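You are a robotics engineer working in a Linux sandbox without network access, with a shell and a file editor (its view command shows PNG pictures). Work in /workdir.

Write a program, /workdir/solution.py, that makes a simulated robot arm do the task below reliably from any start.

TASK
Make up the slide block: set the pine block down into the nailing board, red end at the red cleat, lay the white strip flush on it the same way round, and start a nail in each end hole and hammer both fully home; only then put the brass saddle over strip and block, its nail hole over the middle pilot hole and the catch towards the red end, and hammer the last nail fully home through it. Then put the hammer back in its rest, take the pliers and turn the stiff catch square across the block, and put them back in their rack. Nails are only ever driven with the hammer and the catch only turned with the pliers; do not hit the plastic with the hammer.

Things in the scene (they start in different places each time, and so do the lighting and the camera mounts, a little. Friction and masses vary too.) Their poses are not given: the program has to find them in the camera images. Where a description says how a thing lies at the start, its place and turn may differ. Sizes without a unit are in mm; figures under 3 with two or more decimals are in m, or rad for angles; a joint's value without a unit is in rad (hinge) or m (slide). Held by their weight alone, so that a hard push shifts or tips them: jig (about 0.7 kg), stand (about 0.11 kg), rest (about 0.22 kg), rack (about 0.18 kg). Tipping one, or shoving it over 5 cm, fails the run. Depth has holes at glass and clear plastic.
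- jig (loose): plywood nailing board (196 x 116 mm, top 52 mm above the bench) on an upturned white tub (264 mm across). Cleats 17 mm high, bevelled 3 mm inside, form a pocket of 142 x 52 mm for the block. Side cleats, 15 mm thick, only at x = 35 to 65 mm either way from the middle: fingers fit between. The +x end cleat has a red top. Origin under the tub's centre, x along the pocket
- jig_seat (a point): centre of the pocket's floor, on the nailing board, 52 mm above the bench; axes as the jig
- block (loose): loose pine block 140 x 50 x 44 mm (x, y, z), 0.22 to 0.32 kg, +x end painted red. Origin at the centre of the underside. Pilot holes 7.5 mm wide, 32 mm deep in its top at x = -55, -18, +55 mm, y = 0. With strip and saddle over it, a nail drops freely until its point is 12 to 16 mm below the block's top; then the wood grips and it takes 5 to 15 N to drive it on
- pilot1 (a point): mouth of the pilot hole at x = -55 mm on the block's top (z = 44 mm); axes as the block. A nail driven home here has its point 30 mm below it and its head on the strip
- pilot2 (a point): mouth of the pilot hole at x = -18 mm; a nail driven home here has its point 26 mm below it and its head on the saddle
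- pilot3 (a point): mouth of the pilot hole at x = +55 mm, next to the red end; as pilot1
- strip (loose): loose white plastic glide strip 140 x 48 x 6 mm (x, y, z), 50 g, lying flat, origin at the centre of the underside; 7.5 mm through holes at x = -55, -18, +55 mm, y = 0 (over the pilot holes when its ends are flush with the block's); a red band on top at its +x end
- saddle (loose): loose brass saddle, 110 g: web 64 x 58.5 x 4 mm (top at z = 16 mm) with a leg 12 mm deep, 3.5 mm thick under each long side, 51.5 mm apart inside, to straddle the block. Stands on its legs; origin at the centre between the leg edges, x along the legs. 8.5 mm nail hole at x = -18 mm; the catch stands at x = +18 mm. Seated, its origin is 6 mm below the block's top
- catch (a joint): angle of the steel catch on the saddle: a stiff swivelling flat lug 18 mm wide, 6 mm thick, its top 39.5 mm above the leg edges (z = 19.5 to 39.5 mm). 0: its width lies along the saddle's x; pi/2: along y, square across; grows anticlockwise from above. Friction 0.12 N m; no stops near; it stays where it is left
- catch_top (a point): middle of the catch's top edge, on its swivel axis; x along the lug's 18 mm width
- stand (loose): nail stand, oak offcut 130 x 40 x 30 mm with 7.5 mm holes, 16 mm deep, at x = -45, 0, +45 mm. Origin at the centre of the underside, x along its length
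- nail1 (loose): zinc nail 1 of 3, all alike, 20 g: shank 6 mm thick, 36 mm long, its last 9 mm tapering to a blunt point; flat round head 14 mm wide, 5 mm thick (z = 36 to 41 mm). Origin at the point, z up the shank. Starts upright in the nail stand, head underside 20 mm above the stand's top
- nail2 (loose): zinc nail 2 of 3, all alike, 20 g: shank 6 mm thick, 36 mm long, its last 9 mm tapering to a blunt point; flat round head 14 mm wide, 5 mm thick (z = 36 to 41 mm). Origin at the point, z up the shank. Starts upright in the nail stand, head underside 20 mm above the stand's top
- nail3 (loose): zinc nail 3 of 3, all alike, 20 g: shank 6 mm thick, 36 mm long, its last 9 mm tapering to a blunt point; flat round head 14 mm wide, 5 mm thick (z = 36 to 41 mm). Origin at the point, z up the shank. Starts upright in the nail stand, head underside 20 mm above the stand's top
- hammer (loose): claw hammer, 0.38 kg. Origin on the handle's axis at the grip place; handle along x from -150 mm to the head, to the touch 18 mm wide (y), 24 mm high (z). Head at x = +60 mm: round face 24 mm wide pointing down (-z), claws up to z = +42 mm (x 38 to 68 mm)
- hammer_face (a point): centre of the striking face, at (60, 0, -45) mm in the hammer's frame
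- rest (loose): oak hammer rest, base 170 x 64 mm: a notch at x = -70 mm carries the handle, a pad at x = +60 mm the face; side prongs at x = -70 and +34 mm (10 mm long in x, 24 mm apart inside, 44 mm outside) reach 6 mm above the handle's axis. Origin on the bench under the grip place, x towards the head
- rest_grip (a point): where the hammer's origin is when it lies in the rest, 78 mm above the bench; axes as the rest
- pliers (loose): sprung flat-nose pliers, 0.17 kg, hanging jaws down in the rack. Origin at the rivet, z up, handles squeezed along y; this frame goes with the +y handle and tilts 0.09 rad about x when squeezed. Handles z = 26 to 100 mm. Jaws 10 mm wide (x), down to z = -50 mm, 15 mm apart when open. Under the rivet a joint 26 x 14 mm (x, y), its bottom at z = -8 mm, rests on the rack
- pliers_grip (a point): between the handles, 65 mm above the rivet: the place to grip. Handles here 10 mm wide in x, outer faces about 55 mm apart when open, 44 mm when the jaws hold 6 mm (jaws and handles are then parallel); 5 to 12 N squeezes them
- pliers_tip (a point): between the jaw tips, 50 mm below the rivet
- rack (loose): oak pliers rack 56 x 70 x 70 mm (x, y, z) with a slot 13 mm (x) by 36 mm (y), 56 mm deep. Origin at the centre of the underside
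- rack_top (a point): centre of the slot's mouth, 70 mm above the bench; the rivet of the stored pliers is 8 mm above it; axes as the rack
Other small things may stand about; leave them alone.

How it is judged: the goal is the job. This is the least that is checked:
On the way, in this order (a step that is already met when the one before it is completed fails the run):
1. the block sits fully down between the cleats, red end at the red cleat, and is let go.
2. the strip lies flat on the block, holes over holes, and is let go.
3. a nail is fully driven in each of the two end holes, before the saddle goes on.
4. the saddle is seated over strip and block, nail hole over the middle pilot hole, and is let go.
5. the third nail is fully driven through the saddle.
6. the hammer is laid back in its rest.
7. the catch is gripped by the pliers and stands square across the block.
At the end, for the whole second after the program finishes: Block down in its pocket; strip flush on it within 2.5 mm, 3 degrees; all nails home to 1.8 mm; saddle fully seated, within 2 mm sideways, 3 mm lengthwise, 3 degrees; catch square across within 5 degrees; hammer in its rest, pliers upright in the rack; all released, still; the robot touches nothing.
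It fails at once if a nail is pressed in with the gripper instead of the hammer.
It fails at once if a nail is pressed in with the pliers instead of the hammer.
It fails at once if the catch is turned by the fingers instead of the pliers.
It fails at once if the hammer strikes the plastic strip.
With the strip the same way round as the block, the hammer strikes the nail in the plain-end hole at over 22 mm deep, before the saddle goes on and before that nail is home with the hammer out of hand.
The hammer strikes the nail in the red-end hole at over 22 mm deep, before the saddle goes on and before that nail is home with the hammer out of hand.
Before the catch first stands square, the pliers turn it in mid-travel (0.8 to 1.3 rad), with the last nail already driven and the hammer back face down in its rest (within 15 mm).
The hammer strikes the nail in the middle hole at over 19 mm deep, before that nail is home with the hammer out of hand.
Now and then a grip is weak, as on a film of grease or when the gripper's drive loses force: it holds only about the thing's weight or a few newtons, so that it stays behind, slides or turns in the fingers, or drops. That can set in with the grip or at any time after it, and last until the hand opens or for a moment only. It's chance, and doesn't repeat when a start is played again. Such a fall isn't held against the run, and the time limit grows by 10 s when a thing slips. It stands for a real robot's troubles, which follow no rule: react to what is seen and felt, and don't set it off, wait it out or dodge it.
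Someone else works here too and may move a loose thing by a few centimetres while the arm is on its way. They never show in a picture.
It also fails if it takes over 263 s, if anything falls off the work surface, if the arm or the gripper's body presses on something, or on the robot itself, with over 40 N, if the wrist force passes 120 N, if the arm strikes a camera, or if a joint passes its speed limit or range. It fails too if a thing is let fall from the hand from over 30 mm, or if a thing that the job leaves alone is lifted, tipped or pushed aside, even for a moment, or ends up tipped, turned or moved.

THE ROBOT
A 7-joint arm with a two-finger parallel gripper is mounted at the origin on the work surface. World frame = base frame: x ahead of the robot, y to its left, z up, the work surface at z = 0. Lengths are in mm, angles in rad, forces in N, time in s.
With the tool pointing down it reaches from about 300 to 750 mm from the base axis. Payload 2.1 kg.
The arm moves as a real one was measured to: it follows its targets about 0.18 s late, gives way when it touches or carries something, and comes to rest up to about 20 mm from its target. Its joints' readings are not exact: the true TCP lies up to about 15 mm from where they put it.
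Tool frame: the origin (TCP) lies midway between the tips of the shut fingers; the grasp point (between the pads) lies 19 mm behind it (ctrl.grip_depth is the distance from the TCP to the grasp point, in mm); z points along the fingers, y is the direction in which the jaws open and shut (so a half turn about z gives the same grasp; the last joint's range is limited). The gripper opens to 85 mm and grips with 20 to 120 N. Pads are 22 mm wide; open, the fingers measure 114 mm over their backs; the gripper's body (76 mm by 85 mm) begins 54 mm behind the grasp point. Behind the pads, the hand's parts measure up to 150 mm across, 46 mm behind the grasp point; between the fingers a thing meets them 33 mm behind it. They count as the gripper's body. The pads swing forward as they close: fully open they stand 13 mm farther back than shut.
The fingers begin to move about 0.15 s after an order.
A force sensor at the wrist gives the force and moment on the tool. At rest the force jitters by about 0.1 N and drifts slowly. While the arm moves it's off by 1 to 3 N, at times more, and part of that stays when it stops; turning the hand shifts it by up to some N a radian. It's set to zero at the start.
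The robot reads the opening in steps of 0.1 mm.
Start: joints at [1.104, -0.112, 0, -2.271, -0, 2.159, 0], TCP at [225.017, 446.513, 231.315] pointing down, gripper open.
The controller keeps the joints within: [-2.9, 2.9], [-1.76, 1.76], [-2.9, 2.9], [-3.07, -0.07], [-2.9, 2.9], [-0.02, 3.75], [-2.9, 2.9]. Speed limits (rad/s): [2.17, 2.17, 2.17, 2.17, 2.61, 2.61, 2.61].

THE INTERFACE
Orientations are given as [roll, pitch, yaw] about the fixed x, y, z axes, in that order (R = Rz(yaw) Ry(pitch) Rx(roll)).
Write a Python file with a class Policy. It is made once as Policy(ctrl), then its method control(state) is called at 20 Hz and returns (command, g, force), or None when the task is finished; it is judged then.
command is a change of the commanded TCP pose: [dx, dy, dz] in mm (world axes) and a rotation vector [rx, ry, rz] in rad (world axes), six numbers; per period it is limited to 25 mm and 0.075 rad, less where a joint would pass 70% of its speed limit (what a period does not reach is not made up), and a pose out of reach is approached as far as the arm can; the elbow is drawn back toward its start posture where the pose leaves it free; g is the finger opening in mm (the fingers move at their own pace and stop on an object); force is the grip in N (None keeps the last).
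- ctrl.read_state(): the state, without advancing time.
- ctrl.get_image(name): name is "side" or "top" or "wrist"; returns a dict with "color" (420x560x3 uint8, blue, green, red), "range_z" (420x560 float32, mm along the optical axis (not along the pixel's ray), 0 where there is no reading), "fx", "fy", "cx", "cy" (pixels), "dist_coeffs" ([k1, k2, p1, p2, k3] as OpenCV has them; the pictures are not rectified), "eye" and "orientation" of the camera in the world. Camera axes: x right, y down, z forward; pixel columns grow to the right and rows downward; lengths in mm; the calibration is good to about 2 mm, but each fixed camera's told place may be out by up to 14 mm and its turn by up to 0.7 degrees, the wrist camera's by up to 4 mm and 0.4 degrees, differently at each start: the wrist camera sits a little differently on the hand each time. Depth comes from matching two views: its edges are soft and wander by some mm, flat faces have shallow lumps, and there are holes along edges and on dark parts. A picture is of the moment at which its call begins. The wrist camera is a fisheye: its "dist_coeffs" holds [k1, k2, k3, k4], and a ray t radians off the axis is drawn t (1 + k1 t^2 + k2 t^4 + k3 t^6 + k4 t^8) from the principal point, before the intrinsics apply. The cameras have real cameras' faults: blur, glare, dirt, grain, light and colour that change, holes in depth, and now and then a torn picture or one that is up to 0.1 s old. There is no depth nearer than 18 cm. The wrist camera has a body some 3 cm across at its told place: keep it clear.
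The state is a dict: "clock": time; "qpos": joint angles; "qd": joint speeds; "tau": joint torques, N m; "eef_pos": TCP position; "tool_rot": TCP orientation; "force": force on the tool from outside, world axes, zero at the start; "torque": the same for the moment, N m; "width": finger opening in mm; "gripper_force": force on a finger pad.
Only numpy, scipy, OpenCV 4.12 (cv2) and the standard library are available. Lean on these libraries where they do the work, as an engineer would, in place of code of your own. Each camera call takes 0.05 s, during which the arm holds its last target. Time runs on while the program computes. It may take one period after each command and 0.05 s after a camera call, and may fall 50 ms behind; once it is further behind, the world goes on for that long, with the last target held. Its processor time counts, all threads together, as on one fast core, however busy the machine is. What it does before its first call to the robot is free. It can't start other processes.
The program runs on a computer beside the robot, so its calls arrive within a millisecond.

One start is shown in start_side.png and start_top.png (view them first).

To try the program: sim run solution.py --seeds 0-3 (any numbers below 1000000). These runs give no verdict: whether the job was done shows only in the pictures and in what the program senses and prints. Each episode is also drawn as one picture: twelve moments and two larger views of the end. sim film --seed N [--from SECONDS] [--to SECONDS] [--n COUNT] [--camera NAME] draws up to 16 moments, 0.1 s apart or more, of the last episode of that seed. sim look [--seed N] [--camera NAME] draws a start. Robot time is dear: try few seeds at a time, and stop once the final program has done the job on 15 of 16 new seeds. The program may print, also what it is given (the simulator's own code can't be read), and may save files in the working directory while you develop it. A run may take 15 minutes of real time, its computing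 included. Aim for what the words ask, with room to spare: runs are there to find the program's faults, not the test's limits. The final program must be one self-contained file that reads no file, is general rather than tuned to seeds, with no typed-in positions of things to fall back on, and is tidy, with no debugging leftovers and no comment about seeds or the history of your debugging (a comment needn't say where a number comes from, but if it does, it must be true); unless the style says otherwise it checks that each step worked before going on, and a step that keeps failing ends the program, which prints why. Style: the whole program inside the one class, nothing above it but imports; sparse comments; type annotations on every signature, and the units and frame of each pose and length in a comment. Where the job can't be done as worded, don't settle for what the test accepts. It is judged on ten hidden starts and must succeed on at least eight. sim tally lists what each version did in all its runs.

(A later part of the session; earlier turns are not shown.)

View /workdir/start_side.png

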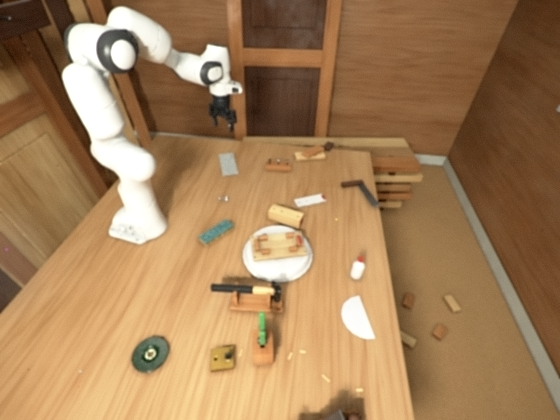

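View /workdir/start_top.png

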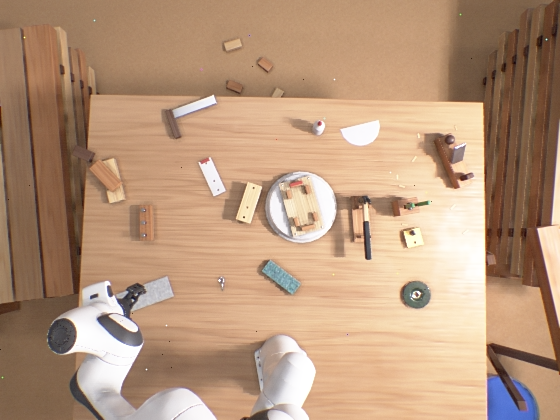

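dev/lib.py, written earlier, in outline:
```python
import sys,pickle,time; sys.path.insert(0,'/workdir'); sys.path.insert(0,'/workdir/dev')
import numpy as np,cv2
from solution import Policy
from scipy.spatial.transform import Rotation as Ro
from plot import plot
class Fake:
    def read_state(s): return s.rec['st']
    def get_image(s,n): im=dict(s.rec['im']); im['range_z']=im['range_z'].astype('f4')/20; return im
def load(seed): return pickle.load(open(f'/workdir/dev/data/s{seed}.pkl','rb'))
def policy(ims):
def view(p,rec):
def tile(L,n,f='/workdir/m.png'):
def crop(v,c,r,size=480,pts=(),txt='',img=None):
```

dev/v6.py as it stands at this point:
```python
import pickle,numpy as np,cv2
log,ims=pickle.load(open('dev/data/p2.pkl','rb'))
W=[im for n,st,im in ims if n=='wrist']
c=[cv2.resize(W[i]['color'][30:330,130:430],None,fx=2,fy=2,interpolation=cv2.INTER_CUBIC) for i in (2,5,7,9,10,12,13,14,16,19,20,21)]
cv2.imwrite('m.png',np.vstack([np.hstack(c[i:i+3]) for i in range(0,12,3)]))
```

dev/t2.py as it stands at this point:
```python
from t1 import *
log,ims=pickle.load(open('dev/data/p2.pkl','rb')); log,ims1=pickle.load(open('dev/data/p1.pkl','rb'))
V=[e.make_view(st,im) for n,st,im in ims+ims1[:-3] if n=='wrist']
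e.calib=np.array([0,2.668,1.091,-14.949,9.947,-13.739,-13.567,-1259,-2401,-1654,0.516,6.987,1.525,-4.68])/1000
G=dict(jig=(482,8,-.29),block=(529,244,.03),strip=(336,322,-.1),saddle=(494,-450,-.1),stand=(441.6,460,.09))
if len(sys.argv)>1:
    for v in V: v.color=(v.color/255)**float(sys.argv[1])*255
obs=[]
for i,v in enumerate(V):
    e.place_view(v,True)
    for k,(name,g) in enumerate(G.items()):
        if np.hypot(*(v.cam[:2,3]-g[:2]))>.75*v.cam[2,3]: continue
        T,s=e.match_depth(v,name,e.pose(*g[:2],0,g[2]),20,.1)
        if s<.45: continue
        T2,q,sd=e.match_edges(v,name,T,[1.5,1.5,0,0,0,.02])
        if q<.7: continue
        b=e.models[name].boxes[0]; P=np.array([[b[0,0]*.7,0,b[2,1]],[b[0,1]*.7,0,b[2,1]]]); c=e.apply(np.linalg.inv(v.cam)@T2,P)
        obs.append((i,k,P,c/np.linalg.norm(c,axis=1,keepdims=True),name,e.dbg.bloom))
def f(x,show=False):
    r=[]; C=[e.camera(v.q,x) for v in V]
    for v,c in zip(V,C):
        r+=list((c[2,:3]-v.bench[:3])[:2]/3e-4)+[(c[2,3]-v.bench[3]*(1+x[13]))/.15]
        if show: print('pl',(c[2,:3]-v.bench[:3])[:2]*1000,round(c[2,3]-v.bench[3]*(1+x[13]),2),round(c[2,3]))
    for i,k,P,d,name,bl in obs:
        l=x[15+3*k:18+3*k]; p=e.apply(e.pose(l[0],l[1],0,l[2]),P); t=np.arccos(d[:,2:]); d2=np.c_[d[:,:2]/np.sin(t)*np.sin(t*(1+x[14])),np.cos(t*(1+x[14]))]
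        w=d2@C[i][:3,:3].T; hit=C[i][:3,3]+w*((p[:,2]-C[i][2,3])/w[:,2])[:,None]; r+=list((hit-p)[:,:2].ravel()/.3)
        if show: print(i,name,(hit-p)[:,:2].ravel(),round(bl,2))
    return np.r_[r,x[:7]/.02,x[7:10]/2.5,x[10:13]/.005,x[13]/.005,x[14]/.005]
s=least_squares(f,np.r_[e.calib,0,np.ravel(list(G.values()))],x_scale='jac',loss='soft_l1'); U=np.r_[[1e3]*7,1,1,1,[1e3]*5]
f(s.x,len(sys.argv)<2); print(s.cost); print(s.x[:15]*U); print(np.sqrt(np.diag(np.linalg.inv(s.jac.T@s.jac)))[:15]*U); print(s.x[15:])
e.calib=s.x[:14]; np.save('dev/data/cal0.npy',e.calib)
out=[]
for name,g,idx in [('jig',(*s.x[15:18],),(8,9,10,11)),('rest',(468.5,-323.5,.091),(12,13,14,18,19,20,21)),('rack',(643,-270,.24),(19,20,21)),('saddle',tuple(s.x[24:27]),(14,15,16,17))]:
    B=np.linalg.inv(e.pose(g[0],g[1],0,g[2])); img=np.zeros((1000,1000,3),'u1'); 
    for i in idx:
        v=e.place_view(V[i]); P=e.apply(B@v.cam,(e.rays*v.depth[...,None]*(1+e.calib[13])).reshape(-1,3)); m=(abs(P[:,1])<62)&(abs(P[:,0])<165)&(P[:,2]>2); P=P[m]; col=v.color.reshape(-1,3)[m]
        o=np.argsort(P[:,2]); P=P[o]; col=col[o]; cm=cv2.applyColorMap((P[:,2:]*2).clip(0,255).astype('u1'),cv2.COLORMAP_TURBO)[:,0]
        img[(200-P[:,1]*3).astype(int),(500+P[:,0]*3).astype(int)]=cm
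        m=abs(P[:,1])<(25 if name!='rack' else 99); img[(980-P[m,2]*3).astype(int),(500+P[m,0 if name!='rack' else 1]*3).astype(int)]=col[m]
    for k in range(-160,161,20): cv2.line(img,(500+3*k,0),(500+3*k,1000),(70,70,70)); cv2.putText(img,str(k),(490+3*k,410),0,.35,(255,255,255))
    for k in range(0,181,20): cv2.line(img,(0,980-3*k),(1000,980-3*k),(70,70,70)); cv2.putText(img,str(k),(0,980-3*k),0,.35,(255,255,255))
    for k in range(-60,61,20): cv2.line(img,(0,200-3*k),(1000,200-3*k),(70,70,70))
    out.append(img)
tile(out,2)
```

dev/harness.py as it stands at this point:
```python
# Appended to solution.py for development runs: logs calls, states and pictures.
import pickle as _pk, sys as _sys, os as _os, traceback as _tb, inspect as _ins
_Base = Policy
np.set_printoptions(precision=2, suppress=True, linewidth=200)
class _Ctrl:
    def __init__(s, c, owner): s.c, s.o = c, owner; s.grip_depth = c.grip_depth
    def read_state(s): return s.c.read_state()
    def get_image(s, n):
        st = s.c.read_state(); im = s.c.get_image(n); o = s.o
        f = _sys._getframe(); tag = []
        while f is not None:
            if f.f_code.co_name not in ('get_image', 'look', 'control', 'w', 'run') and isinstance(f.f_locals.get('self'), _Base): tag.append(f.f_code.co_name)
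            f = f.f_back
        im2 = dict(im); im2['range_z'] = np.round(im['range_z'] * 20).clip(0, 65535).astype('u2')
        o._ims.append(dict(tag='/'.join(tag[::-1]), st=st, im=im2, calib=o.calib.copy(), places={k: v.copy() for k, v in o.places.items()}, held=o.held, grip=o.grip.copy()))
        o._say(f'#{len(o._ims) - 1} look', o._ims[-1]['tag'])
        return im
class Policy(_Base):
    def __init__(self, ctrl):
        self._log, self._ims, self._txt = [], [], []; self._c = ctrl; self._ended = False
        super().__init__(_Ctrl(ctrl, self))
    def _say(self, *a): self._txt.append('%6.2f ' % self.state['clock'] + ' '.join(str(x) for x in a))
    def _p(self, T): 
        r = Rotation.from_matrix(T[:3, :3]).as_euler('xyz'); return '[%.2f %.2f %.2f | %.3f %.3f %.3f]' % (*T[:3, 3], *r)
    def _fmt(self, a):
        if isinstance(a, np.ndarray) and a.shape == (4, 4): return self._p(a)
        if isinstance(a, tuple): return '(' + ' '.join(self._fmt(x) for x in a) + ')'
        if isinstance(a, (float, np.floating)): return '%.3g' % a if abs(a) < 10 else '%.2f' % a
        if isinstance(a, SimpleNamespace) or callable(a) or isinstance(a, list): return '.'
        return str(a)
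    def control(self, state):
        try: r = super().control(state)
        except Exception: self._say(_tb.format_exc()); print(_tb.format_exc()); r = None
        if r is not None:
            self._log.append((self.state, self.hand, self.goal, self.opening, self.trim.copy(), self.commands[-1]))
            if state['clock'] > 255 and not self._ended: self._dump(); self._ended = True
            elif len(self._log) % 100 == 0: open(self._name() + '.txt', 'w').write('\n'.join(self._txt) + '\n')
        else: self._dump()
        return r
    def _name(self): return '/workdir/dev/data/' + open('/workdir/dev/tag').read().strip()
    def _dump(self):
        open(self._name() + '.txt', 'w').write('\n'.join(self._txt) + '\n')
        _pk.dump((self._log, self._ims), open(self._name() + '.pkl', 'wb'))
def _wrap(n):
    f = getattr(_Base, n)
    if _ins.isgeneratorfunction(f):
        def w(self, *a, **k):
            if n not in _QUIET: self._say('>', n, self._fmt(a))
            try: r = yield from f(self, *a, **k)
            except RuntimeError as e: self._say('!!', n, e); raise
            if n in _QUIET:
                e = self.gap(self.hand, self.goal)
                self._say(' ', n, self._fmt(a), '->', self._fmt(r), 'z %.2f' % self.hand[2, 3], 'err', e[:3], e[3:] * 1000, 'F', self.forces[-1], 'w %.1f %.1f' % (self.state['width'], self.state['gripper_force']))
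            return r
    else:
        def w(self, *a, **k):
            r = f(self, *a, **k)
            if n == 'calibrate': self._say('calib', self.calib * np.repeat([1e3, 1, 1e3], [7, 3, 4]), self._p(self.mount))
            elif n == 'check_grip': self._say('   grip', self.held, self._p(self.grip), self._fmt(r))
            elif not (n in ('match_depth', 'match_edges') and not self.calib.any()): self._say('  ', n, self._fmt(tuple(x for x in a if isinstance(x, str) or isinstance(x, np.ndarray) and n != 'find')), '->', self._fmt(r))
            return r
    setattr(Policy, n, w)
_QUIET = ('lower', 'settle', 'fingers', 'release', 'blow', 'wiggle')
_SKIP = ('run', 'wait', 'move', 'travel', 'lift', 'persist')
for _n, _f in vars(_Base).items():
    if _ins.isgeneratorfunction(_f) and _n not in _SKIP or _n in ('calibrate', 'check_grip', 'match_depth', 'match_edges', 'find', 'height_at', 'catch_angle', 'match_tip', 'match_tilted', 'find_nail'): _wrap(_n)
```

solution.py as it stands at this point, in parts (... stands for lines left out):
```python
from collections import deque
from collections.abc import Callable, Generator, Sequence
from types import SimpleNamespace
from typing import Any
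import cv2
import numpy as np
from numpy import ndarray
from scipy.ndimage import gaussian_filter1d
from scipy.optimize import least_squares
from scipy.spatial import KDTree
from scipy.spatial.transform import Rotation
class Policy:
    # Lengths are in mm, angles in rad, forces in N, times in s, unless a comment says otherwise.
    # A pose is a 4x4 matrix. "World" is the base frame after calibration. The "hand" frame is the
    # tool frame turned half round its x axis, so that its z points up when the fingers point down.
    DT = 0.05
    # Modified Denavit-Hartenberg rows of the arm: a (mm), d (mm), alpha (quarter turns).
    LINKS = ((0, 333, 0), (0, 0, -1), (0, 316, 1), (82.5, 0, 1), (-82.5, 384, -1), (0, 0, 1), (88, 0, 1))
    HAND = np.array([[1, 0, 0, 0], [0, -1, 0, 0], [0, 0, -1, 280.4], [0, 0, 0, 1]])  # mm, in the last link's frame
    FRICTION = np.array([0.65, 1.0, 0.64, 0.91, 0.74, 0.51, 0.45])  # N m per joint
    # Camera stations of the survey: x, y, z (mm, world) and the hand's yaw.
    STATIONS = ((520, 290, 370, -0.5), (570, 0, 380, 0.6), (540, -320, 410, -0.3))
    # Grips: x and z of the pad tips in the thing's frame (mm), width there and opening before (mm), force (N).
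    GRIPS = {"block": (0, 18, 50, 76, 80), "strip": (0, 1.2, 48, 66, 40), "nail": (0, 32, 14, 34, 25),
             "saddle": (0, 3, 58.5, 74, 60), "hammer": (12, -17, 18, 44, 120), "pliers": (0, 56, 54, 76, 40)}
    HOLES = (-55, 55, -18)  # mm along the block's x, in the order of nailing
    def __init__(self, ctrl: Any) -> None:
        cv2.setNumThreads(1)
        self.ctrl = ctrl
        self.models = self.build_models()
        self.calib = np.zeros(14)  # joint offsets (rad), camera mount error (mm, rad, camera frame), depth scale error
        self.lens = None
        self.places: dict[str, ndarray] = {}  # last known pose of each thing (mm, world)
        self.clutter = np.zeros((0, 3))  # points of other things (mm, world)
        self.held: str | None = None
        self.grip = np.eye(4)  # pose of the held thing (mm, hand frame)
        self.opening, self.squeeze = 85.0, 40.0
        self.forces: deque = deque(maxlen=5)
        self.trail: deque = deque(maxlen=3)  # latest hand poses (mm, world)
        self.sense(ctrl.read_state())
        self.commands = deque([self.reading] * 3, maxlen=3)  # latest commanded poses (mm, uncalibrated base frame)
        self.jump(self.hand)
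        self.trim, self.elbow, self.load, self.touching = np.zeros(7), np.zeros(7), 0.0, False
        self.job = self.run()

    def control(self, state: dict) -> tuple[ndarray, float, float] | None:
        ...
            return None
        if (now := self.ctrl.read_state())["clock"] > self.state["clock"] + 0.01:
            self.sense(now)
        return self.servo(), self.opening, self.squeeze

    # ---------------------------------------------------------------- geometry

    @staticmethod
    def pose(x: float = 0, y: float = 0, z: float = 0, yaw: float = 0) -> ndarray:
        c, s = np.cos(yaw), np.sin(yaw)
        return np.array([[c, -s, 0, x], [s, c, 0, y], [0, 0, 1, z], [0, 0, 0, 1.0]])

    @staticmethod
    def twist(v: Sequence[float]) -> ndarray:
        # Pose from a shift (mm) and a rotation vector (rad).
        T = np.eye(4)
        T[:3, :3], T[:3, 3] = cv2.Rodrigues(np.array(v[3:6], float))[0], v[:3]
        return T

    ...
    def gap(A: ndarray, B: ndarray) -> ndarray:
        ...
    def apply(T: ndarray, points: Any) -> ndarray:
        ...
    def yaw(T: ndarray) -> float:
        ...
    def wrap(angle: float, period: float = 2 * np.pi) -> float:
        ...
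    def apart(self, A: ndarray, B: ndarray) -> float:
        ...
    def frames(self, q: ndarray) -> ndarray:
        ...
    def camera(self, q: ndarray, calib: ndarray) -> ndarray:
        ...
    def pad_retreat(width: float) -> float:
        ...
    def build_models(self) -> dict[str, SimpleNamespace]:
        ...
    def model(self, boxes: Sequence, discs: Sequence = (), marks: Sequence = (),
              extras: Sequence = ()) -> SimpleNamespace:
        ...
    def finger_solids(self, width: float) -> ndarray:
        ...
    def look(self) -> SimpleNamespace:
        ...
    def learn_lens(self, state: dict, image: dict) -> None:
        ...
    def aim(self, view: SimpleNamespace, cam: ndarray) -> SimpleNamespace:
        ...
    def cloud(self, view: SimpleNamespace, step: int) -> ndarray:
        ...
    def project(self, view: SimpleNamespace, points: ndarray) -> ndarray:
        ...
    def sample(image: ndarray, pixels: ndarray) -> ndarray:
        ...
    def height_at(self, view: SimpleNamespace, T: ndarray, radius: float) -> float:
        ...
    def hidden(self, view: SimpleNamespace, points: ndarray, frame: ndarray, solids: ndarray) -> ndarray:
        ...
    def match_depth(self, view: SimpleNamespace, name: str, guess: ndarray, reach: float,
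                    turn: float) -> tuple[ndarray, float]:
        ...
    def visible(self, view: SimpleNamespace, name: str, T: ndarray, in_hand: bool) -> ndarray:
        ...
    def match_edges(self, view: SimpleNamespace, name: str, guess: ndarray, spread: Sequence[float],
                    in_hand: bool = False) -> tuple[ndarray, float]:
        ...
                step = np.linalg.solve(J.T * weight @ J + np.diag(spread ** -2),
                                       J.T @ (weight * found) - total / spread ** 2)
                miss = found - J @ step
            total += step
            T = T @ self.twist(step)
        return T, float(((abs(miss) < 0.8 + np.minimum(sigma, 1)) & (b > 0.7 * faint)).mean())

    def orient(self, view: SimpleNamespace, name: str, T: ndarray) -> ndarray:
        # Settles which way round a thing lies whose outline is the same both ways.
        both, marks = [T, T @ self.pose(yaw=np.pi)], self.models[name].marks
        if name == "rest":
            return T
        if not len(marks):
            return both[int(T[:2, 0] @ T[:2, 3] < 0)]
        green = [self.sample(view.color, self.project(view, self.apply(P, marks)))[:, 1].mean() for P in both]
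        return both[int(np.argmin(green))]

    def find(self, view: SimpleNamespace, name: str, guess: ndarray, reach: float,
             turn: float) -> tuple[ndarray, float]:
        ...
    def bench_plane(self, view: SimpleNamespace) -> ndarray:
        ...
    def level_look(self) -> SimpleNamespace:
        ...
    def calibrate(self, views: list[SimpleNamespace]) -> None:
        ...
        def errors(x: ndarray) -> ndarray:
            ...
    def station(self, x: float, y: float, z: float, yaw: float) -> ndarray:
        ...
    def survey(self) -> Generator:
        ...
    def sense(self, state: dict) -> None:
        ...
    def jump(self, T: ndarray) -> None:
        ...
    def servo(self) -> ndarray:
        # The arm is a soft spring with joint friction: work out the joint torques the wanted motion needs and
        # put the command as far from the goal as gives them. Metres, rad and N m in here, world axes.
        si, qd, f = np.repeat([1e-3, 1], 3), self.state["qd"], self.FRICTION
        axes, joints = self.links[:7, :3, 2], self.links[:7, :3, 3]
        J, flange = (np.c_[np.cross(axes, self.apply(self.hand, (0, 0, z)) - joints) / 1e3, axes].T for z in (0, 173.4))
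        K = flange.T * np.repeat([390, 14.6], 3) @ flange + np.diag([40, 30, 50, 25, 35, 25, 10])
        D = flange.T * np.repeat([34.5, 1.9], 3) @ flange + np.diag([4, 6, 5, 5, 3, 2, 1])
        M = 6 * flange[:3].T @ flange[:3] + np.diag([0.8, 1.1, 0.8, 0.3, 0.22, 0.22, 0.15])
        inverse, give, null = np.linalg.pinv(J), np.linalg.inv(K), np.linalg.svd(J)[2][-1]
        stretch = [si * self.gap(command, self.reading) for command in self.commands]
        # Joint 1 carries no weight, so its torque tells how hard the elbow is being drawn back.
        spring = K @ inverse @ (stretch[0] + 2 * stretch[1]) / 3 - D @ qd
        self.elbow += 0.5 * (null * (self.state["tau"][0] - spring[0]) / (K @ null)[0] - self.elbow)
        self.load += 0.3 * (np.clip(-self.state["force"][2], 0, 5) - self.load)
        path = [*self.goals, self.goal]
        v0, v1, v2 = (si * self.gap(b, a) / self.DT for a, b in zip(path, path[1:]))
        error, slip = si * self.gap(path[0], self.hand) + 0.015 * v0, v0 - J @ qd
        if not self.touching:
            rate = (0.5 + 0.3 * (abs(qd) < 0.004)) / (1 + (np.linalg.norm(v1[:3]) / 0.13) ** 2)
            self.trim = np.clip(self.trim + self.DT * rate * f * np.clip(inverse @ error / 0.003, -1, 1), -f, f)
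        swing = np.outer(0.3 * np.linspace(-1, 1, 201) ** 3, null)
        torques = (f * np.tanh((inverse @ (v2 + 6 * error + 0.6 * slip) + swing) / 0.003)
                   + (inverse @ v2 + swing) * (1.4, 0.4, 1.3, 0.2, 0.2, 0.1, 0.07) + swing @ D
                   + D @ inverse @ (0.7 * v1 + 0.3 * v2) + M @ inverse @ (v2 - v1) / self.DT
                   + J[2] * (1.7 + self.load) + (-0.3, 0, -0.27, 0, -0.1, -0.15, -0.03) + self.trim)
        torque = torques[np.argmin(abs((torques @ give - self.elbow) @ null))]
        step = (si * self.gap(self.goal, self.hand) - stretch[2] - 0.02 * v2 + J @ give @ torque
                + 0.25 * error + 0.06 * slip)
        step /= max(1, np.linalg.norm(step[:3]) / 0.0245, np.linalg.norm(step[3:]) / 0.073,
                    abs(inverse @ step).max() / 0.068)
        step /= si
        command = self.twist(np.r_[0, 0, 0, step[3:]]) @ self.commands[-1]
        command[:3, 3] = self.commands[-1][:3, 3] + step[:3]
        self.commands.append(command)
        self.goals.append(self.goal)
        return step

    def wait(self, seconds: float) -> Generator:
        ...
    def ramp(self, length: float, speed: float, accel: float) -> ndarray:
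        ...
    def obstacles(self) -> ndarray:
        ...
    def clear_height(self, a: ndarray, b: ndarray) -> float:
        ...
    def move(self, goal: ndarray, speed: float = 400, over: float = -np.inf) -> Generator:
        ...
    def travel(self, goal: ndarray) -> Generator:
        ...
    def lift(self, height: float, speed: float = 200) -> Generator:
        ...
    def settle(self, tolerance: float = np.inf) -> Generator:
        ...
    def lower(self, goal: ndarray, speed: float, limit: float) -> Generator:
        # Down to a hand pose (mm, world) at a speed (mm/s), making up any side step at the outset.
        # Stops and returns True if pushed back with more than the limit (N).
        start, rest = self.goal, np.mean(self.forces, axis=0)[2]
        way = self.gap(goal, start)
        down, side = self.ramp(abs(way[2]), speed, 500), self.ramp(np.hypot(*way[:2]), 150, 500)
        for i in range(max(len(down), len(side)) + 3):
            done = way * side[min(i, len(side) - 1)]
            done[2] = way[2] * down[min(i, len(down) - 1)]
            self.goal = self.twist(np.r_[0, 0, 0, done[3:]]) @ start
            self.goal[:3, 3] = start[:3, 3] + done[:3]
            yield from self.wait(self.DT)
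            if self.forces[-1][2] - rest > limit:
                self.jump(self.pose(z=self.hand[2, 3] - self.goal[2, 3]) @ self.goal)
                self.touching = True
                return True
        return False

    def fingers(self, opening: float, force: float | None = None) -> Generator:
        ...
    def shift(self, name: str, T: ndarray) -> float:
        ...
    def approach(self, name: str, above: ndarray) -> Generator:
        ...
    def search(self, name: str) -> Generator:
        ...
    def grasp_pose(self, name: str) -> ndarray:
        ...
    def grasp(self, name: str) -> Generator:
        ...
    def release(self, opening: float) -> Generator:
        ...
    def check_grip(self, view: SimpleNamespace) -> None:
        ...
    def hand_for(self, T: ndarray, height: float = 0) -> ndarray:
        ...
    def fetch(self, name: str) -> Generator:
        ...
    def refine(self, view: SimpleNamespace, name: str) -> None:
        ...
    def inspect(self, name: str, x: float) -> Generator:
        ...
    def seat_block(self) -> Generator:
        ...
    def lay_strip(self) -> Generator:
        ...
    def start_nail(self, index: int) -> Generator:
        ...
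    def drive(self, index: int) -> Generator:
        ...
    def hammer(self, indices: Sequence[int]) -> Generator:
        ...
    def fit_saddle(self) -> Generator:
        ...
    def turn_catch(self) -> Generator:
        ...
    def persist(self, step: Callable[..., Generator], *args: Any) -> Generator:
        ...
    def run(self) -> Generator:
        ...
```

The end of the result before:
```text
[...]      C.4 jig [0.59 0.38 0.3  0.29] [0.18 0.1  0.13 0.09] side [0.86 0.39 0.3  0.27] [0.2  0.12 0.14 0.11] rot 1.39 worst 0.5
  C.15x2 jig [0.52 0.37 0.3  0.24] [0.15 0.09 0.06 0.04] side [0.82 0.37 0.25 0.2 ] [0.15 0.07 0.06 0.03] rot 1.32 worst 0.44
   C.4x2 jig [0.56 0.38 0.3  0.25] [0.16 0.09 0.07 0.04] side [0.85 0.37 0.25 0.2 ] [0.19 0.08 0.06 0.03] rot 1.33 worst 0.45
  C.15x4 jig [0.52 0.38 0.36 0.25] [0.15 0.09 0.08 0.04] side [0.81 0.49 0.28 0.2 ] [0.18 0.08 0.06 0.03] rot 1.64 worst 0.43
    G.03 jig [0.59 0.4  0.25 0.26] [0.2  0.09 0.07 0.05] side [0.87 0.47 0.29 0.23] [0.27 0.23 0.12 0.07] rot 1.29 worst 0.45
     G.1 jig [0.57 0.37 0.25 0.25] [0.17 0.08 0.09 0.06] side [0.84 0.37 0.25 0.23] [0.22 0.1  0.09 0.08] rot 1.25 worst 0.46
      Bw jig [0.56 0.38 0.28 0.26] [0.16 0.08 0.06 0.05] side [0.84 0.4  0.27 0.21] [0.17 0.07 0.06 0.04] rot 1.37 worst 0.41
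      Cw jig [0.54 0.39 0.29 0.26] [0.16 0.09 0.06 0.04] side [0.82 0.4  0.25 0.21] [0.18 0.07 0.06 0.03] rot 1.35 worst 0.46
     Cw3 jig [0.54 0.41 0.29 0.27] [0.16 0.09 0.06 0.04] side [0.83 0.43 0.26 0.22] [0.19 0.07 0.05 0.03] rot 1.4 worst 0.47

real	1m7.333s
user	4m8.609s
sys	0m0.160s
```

```bash
cd /workdir; python3 - <<'E'
s=open('solution.py').read()
a=s.index("        stretch = [si"); b=s.index("        self.load += ")
s=s[:a]+"        self.elbow += 0.2 * (null * (qd @ null) - self.elbow)  # joint speeds of the elbow's drift\n"+s[b:]
a=s.index("        swing = np.outer"); b=s.index("        step /= max(1,")
s=s[:a]+'''        idle = K @ null  # torque that the command has no say over
        self.trim -= 0.1 * idle * (idle @ self.trim) / (idle @ idle)
        torque = (f * np.tanh((inverse @ (v2 + 6 * error + 0.6 * slip) + 2 * self.elbow) / 0.003)
                  + inverse @ v2 * (1.4, 0.4, 1.3, 0.2, 0.2, 0.1, 0.07)
                  + D @ inverse @ (0.7 * v1 + 0.3 * v2) + M @ inverse @ (v2 - v1) / self.DT
                  + J[2] * (1.7 + self.load) + (-0.3, 0, -0.27, 0, -0.1, -0.15, -0.03) + self.trim)
        step = (si * (self.gap(self.goal, self.hand) - self.gap(self.command, self.reading)) - 0.02 * v2
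                + J @ np.linalg.solve(K, torque) + 0.25 * error + 0.06 * slip)
'''+s[b:]
s=s.replace("inverse, give, null = np.linalg.pinv(J), np.linalg.inv(K), np.linalg.svd(J)[2][-1]","inverse, null = np.linalg.pinv(J), np.linalg.svd(J)[2][-1]")
s=s.replace('''        command = self.twist(np.r_[0, 0, 0, step[3:]]) @ self.commands[-1]
        command[:3, 3] = self.commands[-1][:3, 3] + step[:3]
        self.commands.append(command)
''','''        self.command = self.nudge(self.command, step)
''')
s=s.replace("        self.commands = deque([self.reading] * 3, maxlen=3)  # latest commanded poses (mm, uncalibrated base frame)","        self.command = self.reading  # commanded hand pose (mm, uncalibrated base frame)")
s=s.replace('''    @staticmethod
    def apply(''','''    def nudge(self, T: ndarray, step: ndarray) -> ndarray:
        # The inverse of gap: pose T moved by a shift (mm) and a rotation vector (rad).
        moved = self.twist(step) @ T
        moved[:3, 3] = T[:3, 3] + step[:3]
        return moved

    @staticmethod
    def apply(''')
s=s.replace('''            self.goal = self.twist(np.r_[0, 0, 0, done[3:]]) @ start
            self.goal[:3, 3] = start[:3, 3] + done[:3]
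''','''            self.goal = self.nudge(start, done)
''')
s=s.replace("[0.65, 1.0, 0.64, 0.91, 0.74, 0.51, 0.45]","[0.5, 1.0, 0.5, 0.91, 0.74, 0.51, 0.45]")
s=s.replace('''    def orient(''','''    def catch_angle(self, view: SimpleNamespace) -> tuple[float, float]:
        # Angle of the catch on the saddle, from its dark silhouette, and how well that fits (up to 1).
        axis = self.places["saddle"] @ self.pose(18)
        corner = np.rint(self.project(view, self.apply(axis, [(0, 0, 28)]))[0]).astype(int) - 32
        patch = cv2.getRectSubPix(view.color[..., 2].copy(), (64, 64), tuple(corner + 31.5))
        around = np.arange(16) * np.pi / 8
        boss = [(9 * np.cos(a), 9 * np.sin(a), z) for a in around for z in (16, 19.5)]
        lug = [(x, y, z) for x in (-9, 9) for y in (-3, 3) for z in (19.5, 39.5)]
        angles, masks = np.radians(np.arange(-45, 135, 3)), []
        for angle in angles:
            mask = np.zeros((256, 256), "u1")
            for points in (boss, lug):
                pixels = (self.project(view, self.apply(axis @ self.pose(yaw=angle), points)) - corner) * 4 + 1.5
                cv2.fillConvexPoly(mask, cv2.convexHull(np.rint(pixels).astype("i4")), 255)
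            masks.append(cv2.GaussianBlur(cv2.resize(mask, (64, 64), interpolation=cv2.INTER_AREA), (0, 0), 1.4))
        near = (np.max(masks, axis=0) > 8)[2:-2, 2:-2].astype("u1")
        bright, dark = np.percentile(patch[2:-2, 2:-2][near > 0], (80, 15))
        shade = np.clip((0.8 * bright + 0.2 * dark - patch) / (0.6 * (bright - dark) + 1), 0, 1).astype("f4")
        fits = np.array([cv2.matchTemplate(shade, mask[2:-2, 2:-2].astype("f4"), cv2.TM_CCOEFF_NORMED, mask=near).max()
                         for mask in masks])
        weight = np.maximum(fits - fits.max() + 0.005, 0)
        self.dbg = patch, shade, masks[fits.argmax()], fits
        return self.wrap(np.angle(weight @ np.exp(2j * angles)) / 2 - np.pi / 4, np.pi) + np.pi / 4, float(fits.max())

    def orient(''')
open('solution.py','w').write(s)
E
sed -i 's/self.commands\[-1\]))/self.command))/' dev/harness.py
cat > dev/t3.py <<'E'
from lib import *
log,ims=pickle.load(open('dev/data/p2.pkl','rb')); W=[(st,im) for n,st,im in ims if n=='wrist']
R=[]
for st,im in W:
    im=dict(im); im['range_z']=im['range_z']*20; R.append(dict(st=st,im=im,calib=np.load('dev/data/cal0.npy'),places={},held=None,grip=np.eye(4)))
p=policy(R); out=[]
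for i in range(12,22):
    v=view(p,R[i]); T,s=p.find(v,'saddle',p.pose(494.7,-451.5,0,-.11),20,.1); p.places['saddle']=T; t=time.time(); a,f=p.catch_angle(v); print(i,p.apply(np.linalg.inv(T),v.cam[:3,3]),round(np.degrees(a),1),round(f,3),round(time.time()-t,3))
    pa,sh,m,fits=p.dbg; out.append(cv2.resize(np.vstack([pa.clip(0,255),sh*255,m]).astype('u1'),None,fx=3,fy=3))
tile(out,10,'m2.png')
log,ims=load(0); out=[]
for i in (12,16,9,10):
    v=view(p,ims[i]); n='strip'; G=p.places[n] if i!=9 else v.hand@p.grip
    T,f=p.match_edges(v,n,G,(1.2,1.2,0,0,0,.015),i==9); print(G[:3,3],p.yaw(G),T[:3,3],p.yaw(T),f)
    out.append(crop(v,np.array([285,170]),110,800,outline(p,v,n,T,i==9)))
tile(out,2)
E
python3 dev/t3.py
```

View /workdir/m.png

View /workdir/m2.png

```text
12 [-85.74 135.04 334.54] 13.6 0.889 0.102
13 [-117.03  131.93  275.18] -2.1 0.877 0.098
14 [-91.75  80.65 282.69] 2.9 0.923 0.088
15 [-70.76  21.02 283.95] 5.0 0.919 0.084
16 [-71.62  21.91 204.53] 8.6 0.928 0.09
17 [-70.79  23.13 204.36] 7.5 0.923 0.108
18 [-71.18  13.44 364.47] 6.2 0.918 0.101
19 [ 66.87 193.01 364.18] 48.1 0.889 0.099
20 [ 45.63 191.22 334.29] 48.5 0.887 0.085
21 [108.54 125.03 351.04] 57.0 0.895 0.083
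[482.23   7.29  96.  ] -0.28975561097654706 [482.01   7.45  96.  ] -0.287818139766778 1.0
[482.05   7.51  96.  ] -0.28646528697180024 [482.25   7.25  96.  ] -0.31290445746451173 0.8627450980392157
[547.28 -11.37 121.85] -0.2908975933756039 [547.26 -11.52 121.85] -0.28661656806379776 0.7666666666666667
[481.6   7.   96. ] -0.29104974687007873 [482.22   7.3   96.  ] -0.28976649230751894 1.0
```

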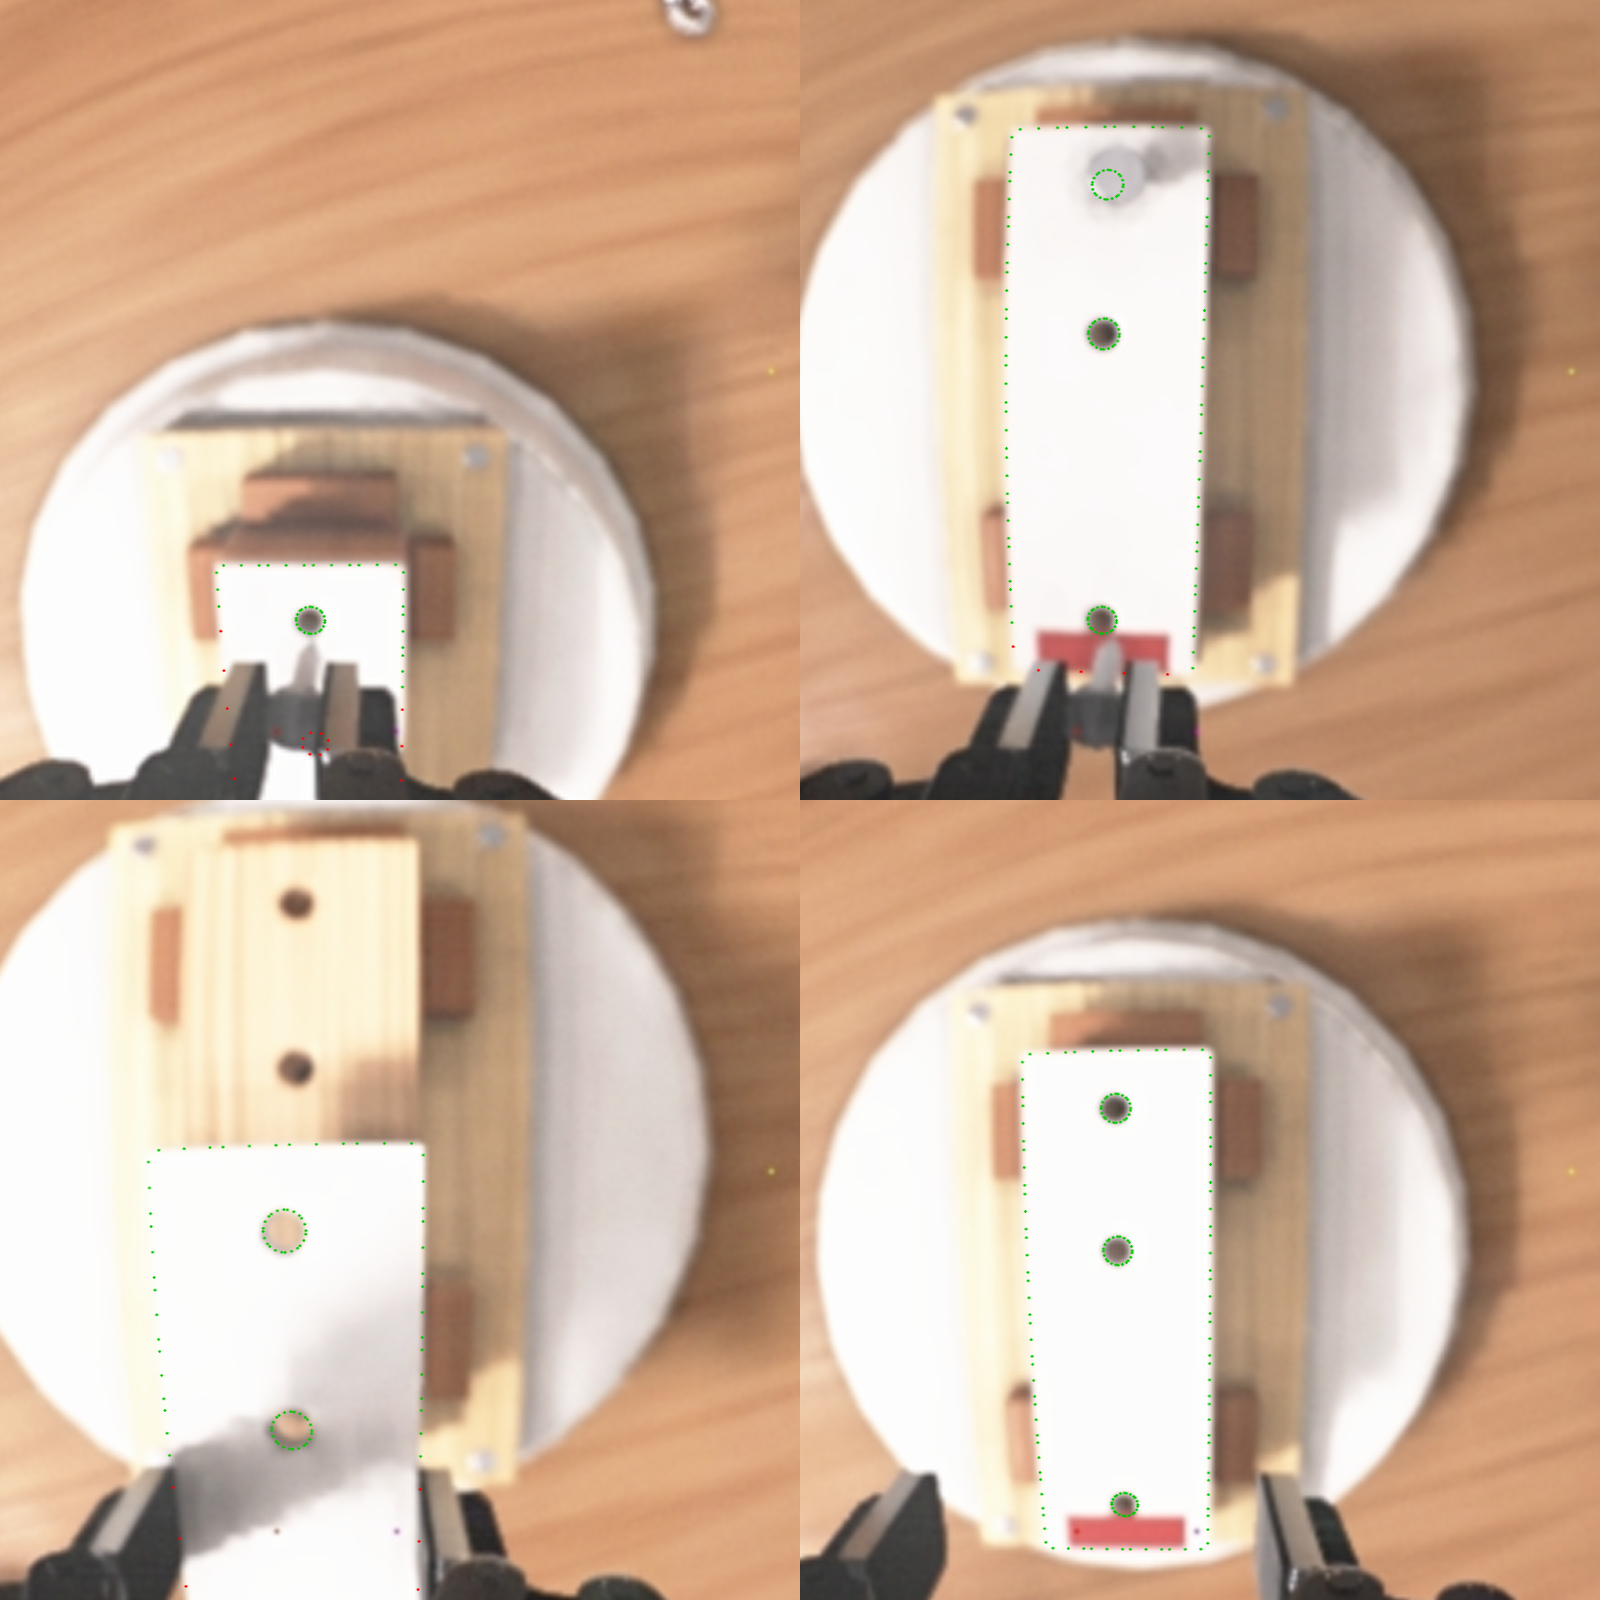

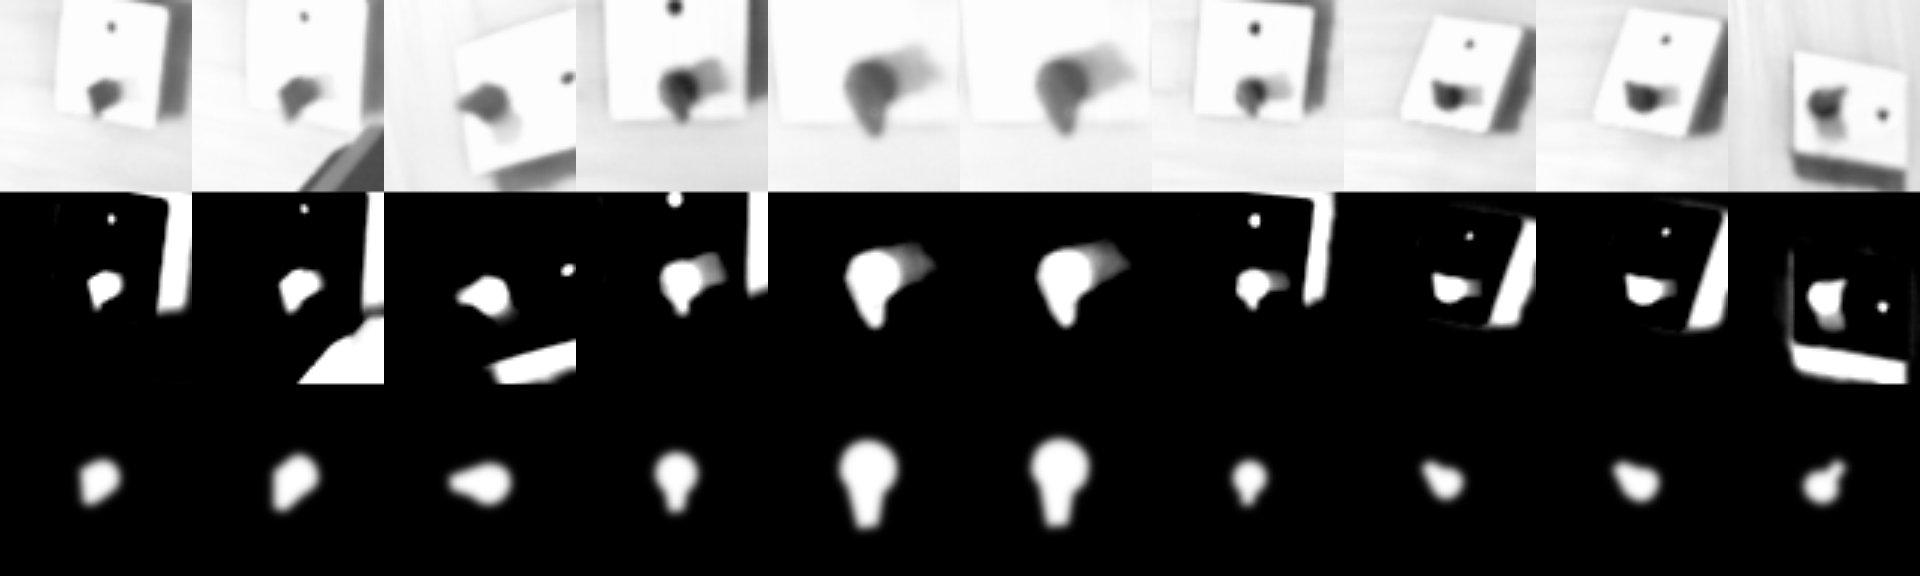

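```bash
cd /workdir; python3 - <<'E'
s=open('solution.py').read()
a=s.index("    def catch_angle("); b=s.index("    def orient(")
s=s[:a]+'''    def points_near(self, view: SimpleNamespace, T: ndarray, pixels: int) -> ndarray:
        # Depth points within some pixels of a pose (mm, in that pose's frame).
        u, v = np.rint(self.project(view, T[None, :3, 3])[0]).astype(int)
        window = np.s_[max(v - pixels, 0):max(v + pixels, 0), max(u - pixels, 0):max(u + pixels, 0)]
        points = (self.rays[window] * view.depth[window][..., None]).reshape(-1, 3) * (1 + self.calib[13])
        return self.apply(np.linalg.inv(T) @ view.cam, points[np.isfinite(points[:, 2])])

    def catch_angle(self, view: SimpleNamespace) -> float:
        # Angle of the catch on the saddle, between -pi/4 and 3 pi/4.
        points = self.points_near(view, self.places["saddle"] @ self.pose(18, 0, 29.5), 28)
        points = points[(abs(points[:, 2] - 4) < 9) & (np.hypot(*points[:, :2].T) < 13)]
        if len(points) < 25:
            raise RuntimeError("the catch is not to be seen")
        angles, costs = np.radians(np.arange(-45, 135)), []
        for angle in angles:
            outside = (abs(self.apply(self.pose(yaw=-angle), points)) - (9, 3, 10)).max(1)
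            costs.append(np.log1p(outside ** 2).mean())
        self.dbg = points, costs
        return float(angles[np.argmin(costs)])

'''+s[b:]
open('solution.py','w').write(s)
E
cat > dev/t3.py <<'E'
from lib import *
log,ims=pickle.load(open('dev/data/p2.pkl','rb')); W=[(st,im) for n,st,im in ims if n=='wrist']
R=[]
for st,im in W:
    im=dict(im); im['range_z']=im['range_z']*20; R.append(dict(st=st,im=im,calib=np.load('dev/data/cal0.npy'),places={},held=None,grip=np.eye(4)))
p=policy(R); out=[]
for i in range(12,22):
    v=view(p,R[i]); T,s=p.find(v,'saddle',p.pose(494.7,-451.5,0,-.11),20,.1); p.places['saddle']=T; t=time.time()
    try: a=p.catch_angle(v)
    except RuntimeError as e: print(i,e); continue
    P,c=p.dbg; print(i,p.apply(np.linalg.inv(T),v.cam[:3,3]),round(np.degrees(a),1),len(P),round(min(c),2),round(time.time()-t,3))
    im=np.zeros((360,360,3),'u1')
    for x,y,z in P: cv2.circle(im,(int(180+x*12),int(180-y*12)),2,cv2.applyColorMap(np.uint8([[np.clip((z+5)*15,0,255)]]),cv2.COLORMAP_TURBO)[0,0].tolist(),-1)
    out.append(im)
tile(out,5,'m2.png')
E
python3 dev/t3.py
```

View /workdir/m2.png

```text
12 [-85.74 135.04 334.54] 27.0 81 0.51 0.004
13 [-117.03  131.93  275.18] 26.0 108 0.66 0.004
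14 [-91.75  80.65 282.69] 30.0 113 0.6 0.004
15 [-70.76  21.02 283.95] 28.0 97 0.37 0.004
16 [-71.62  21.91 204.53] 27.0 211 0.4 0.006
17 [-70.79  23.13 204.36] 28.0 220 0.26 0.005
18 [-71.18  13.44 364.47] 30.0 61 0.53 0.003
19 [ 66.87 193.01 364.18] 28.0 62 0.72 0.003
20 [ 45.63 191.22 334.29] 25.0 81 0.65 0.003
21 [108.54 125.03 351.04] 34.0 61 0.72 0.003
```

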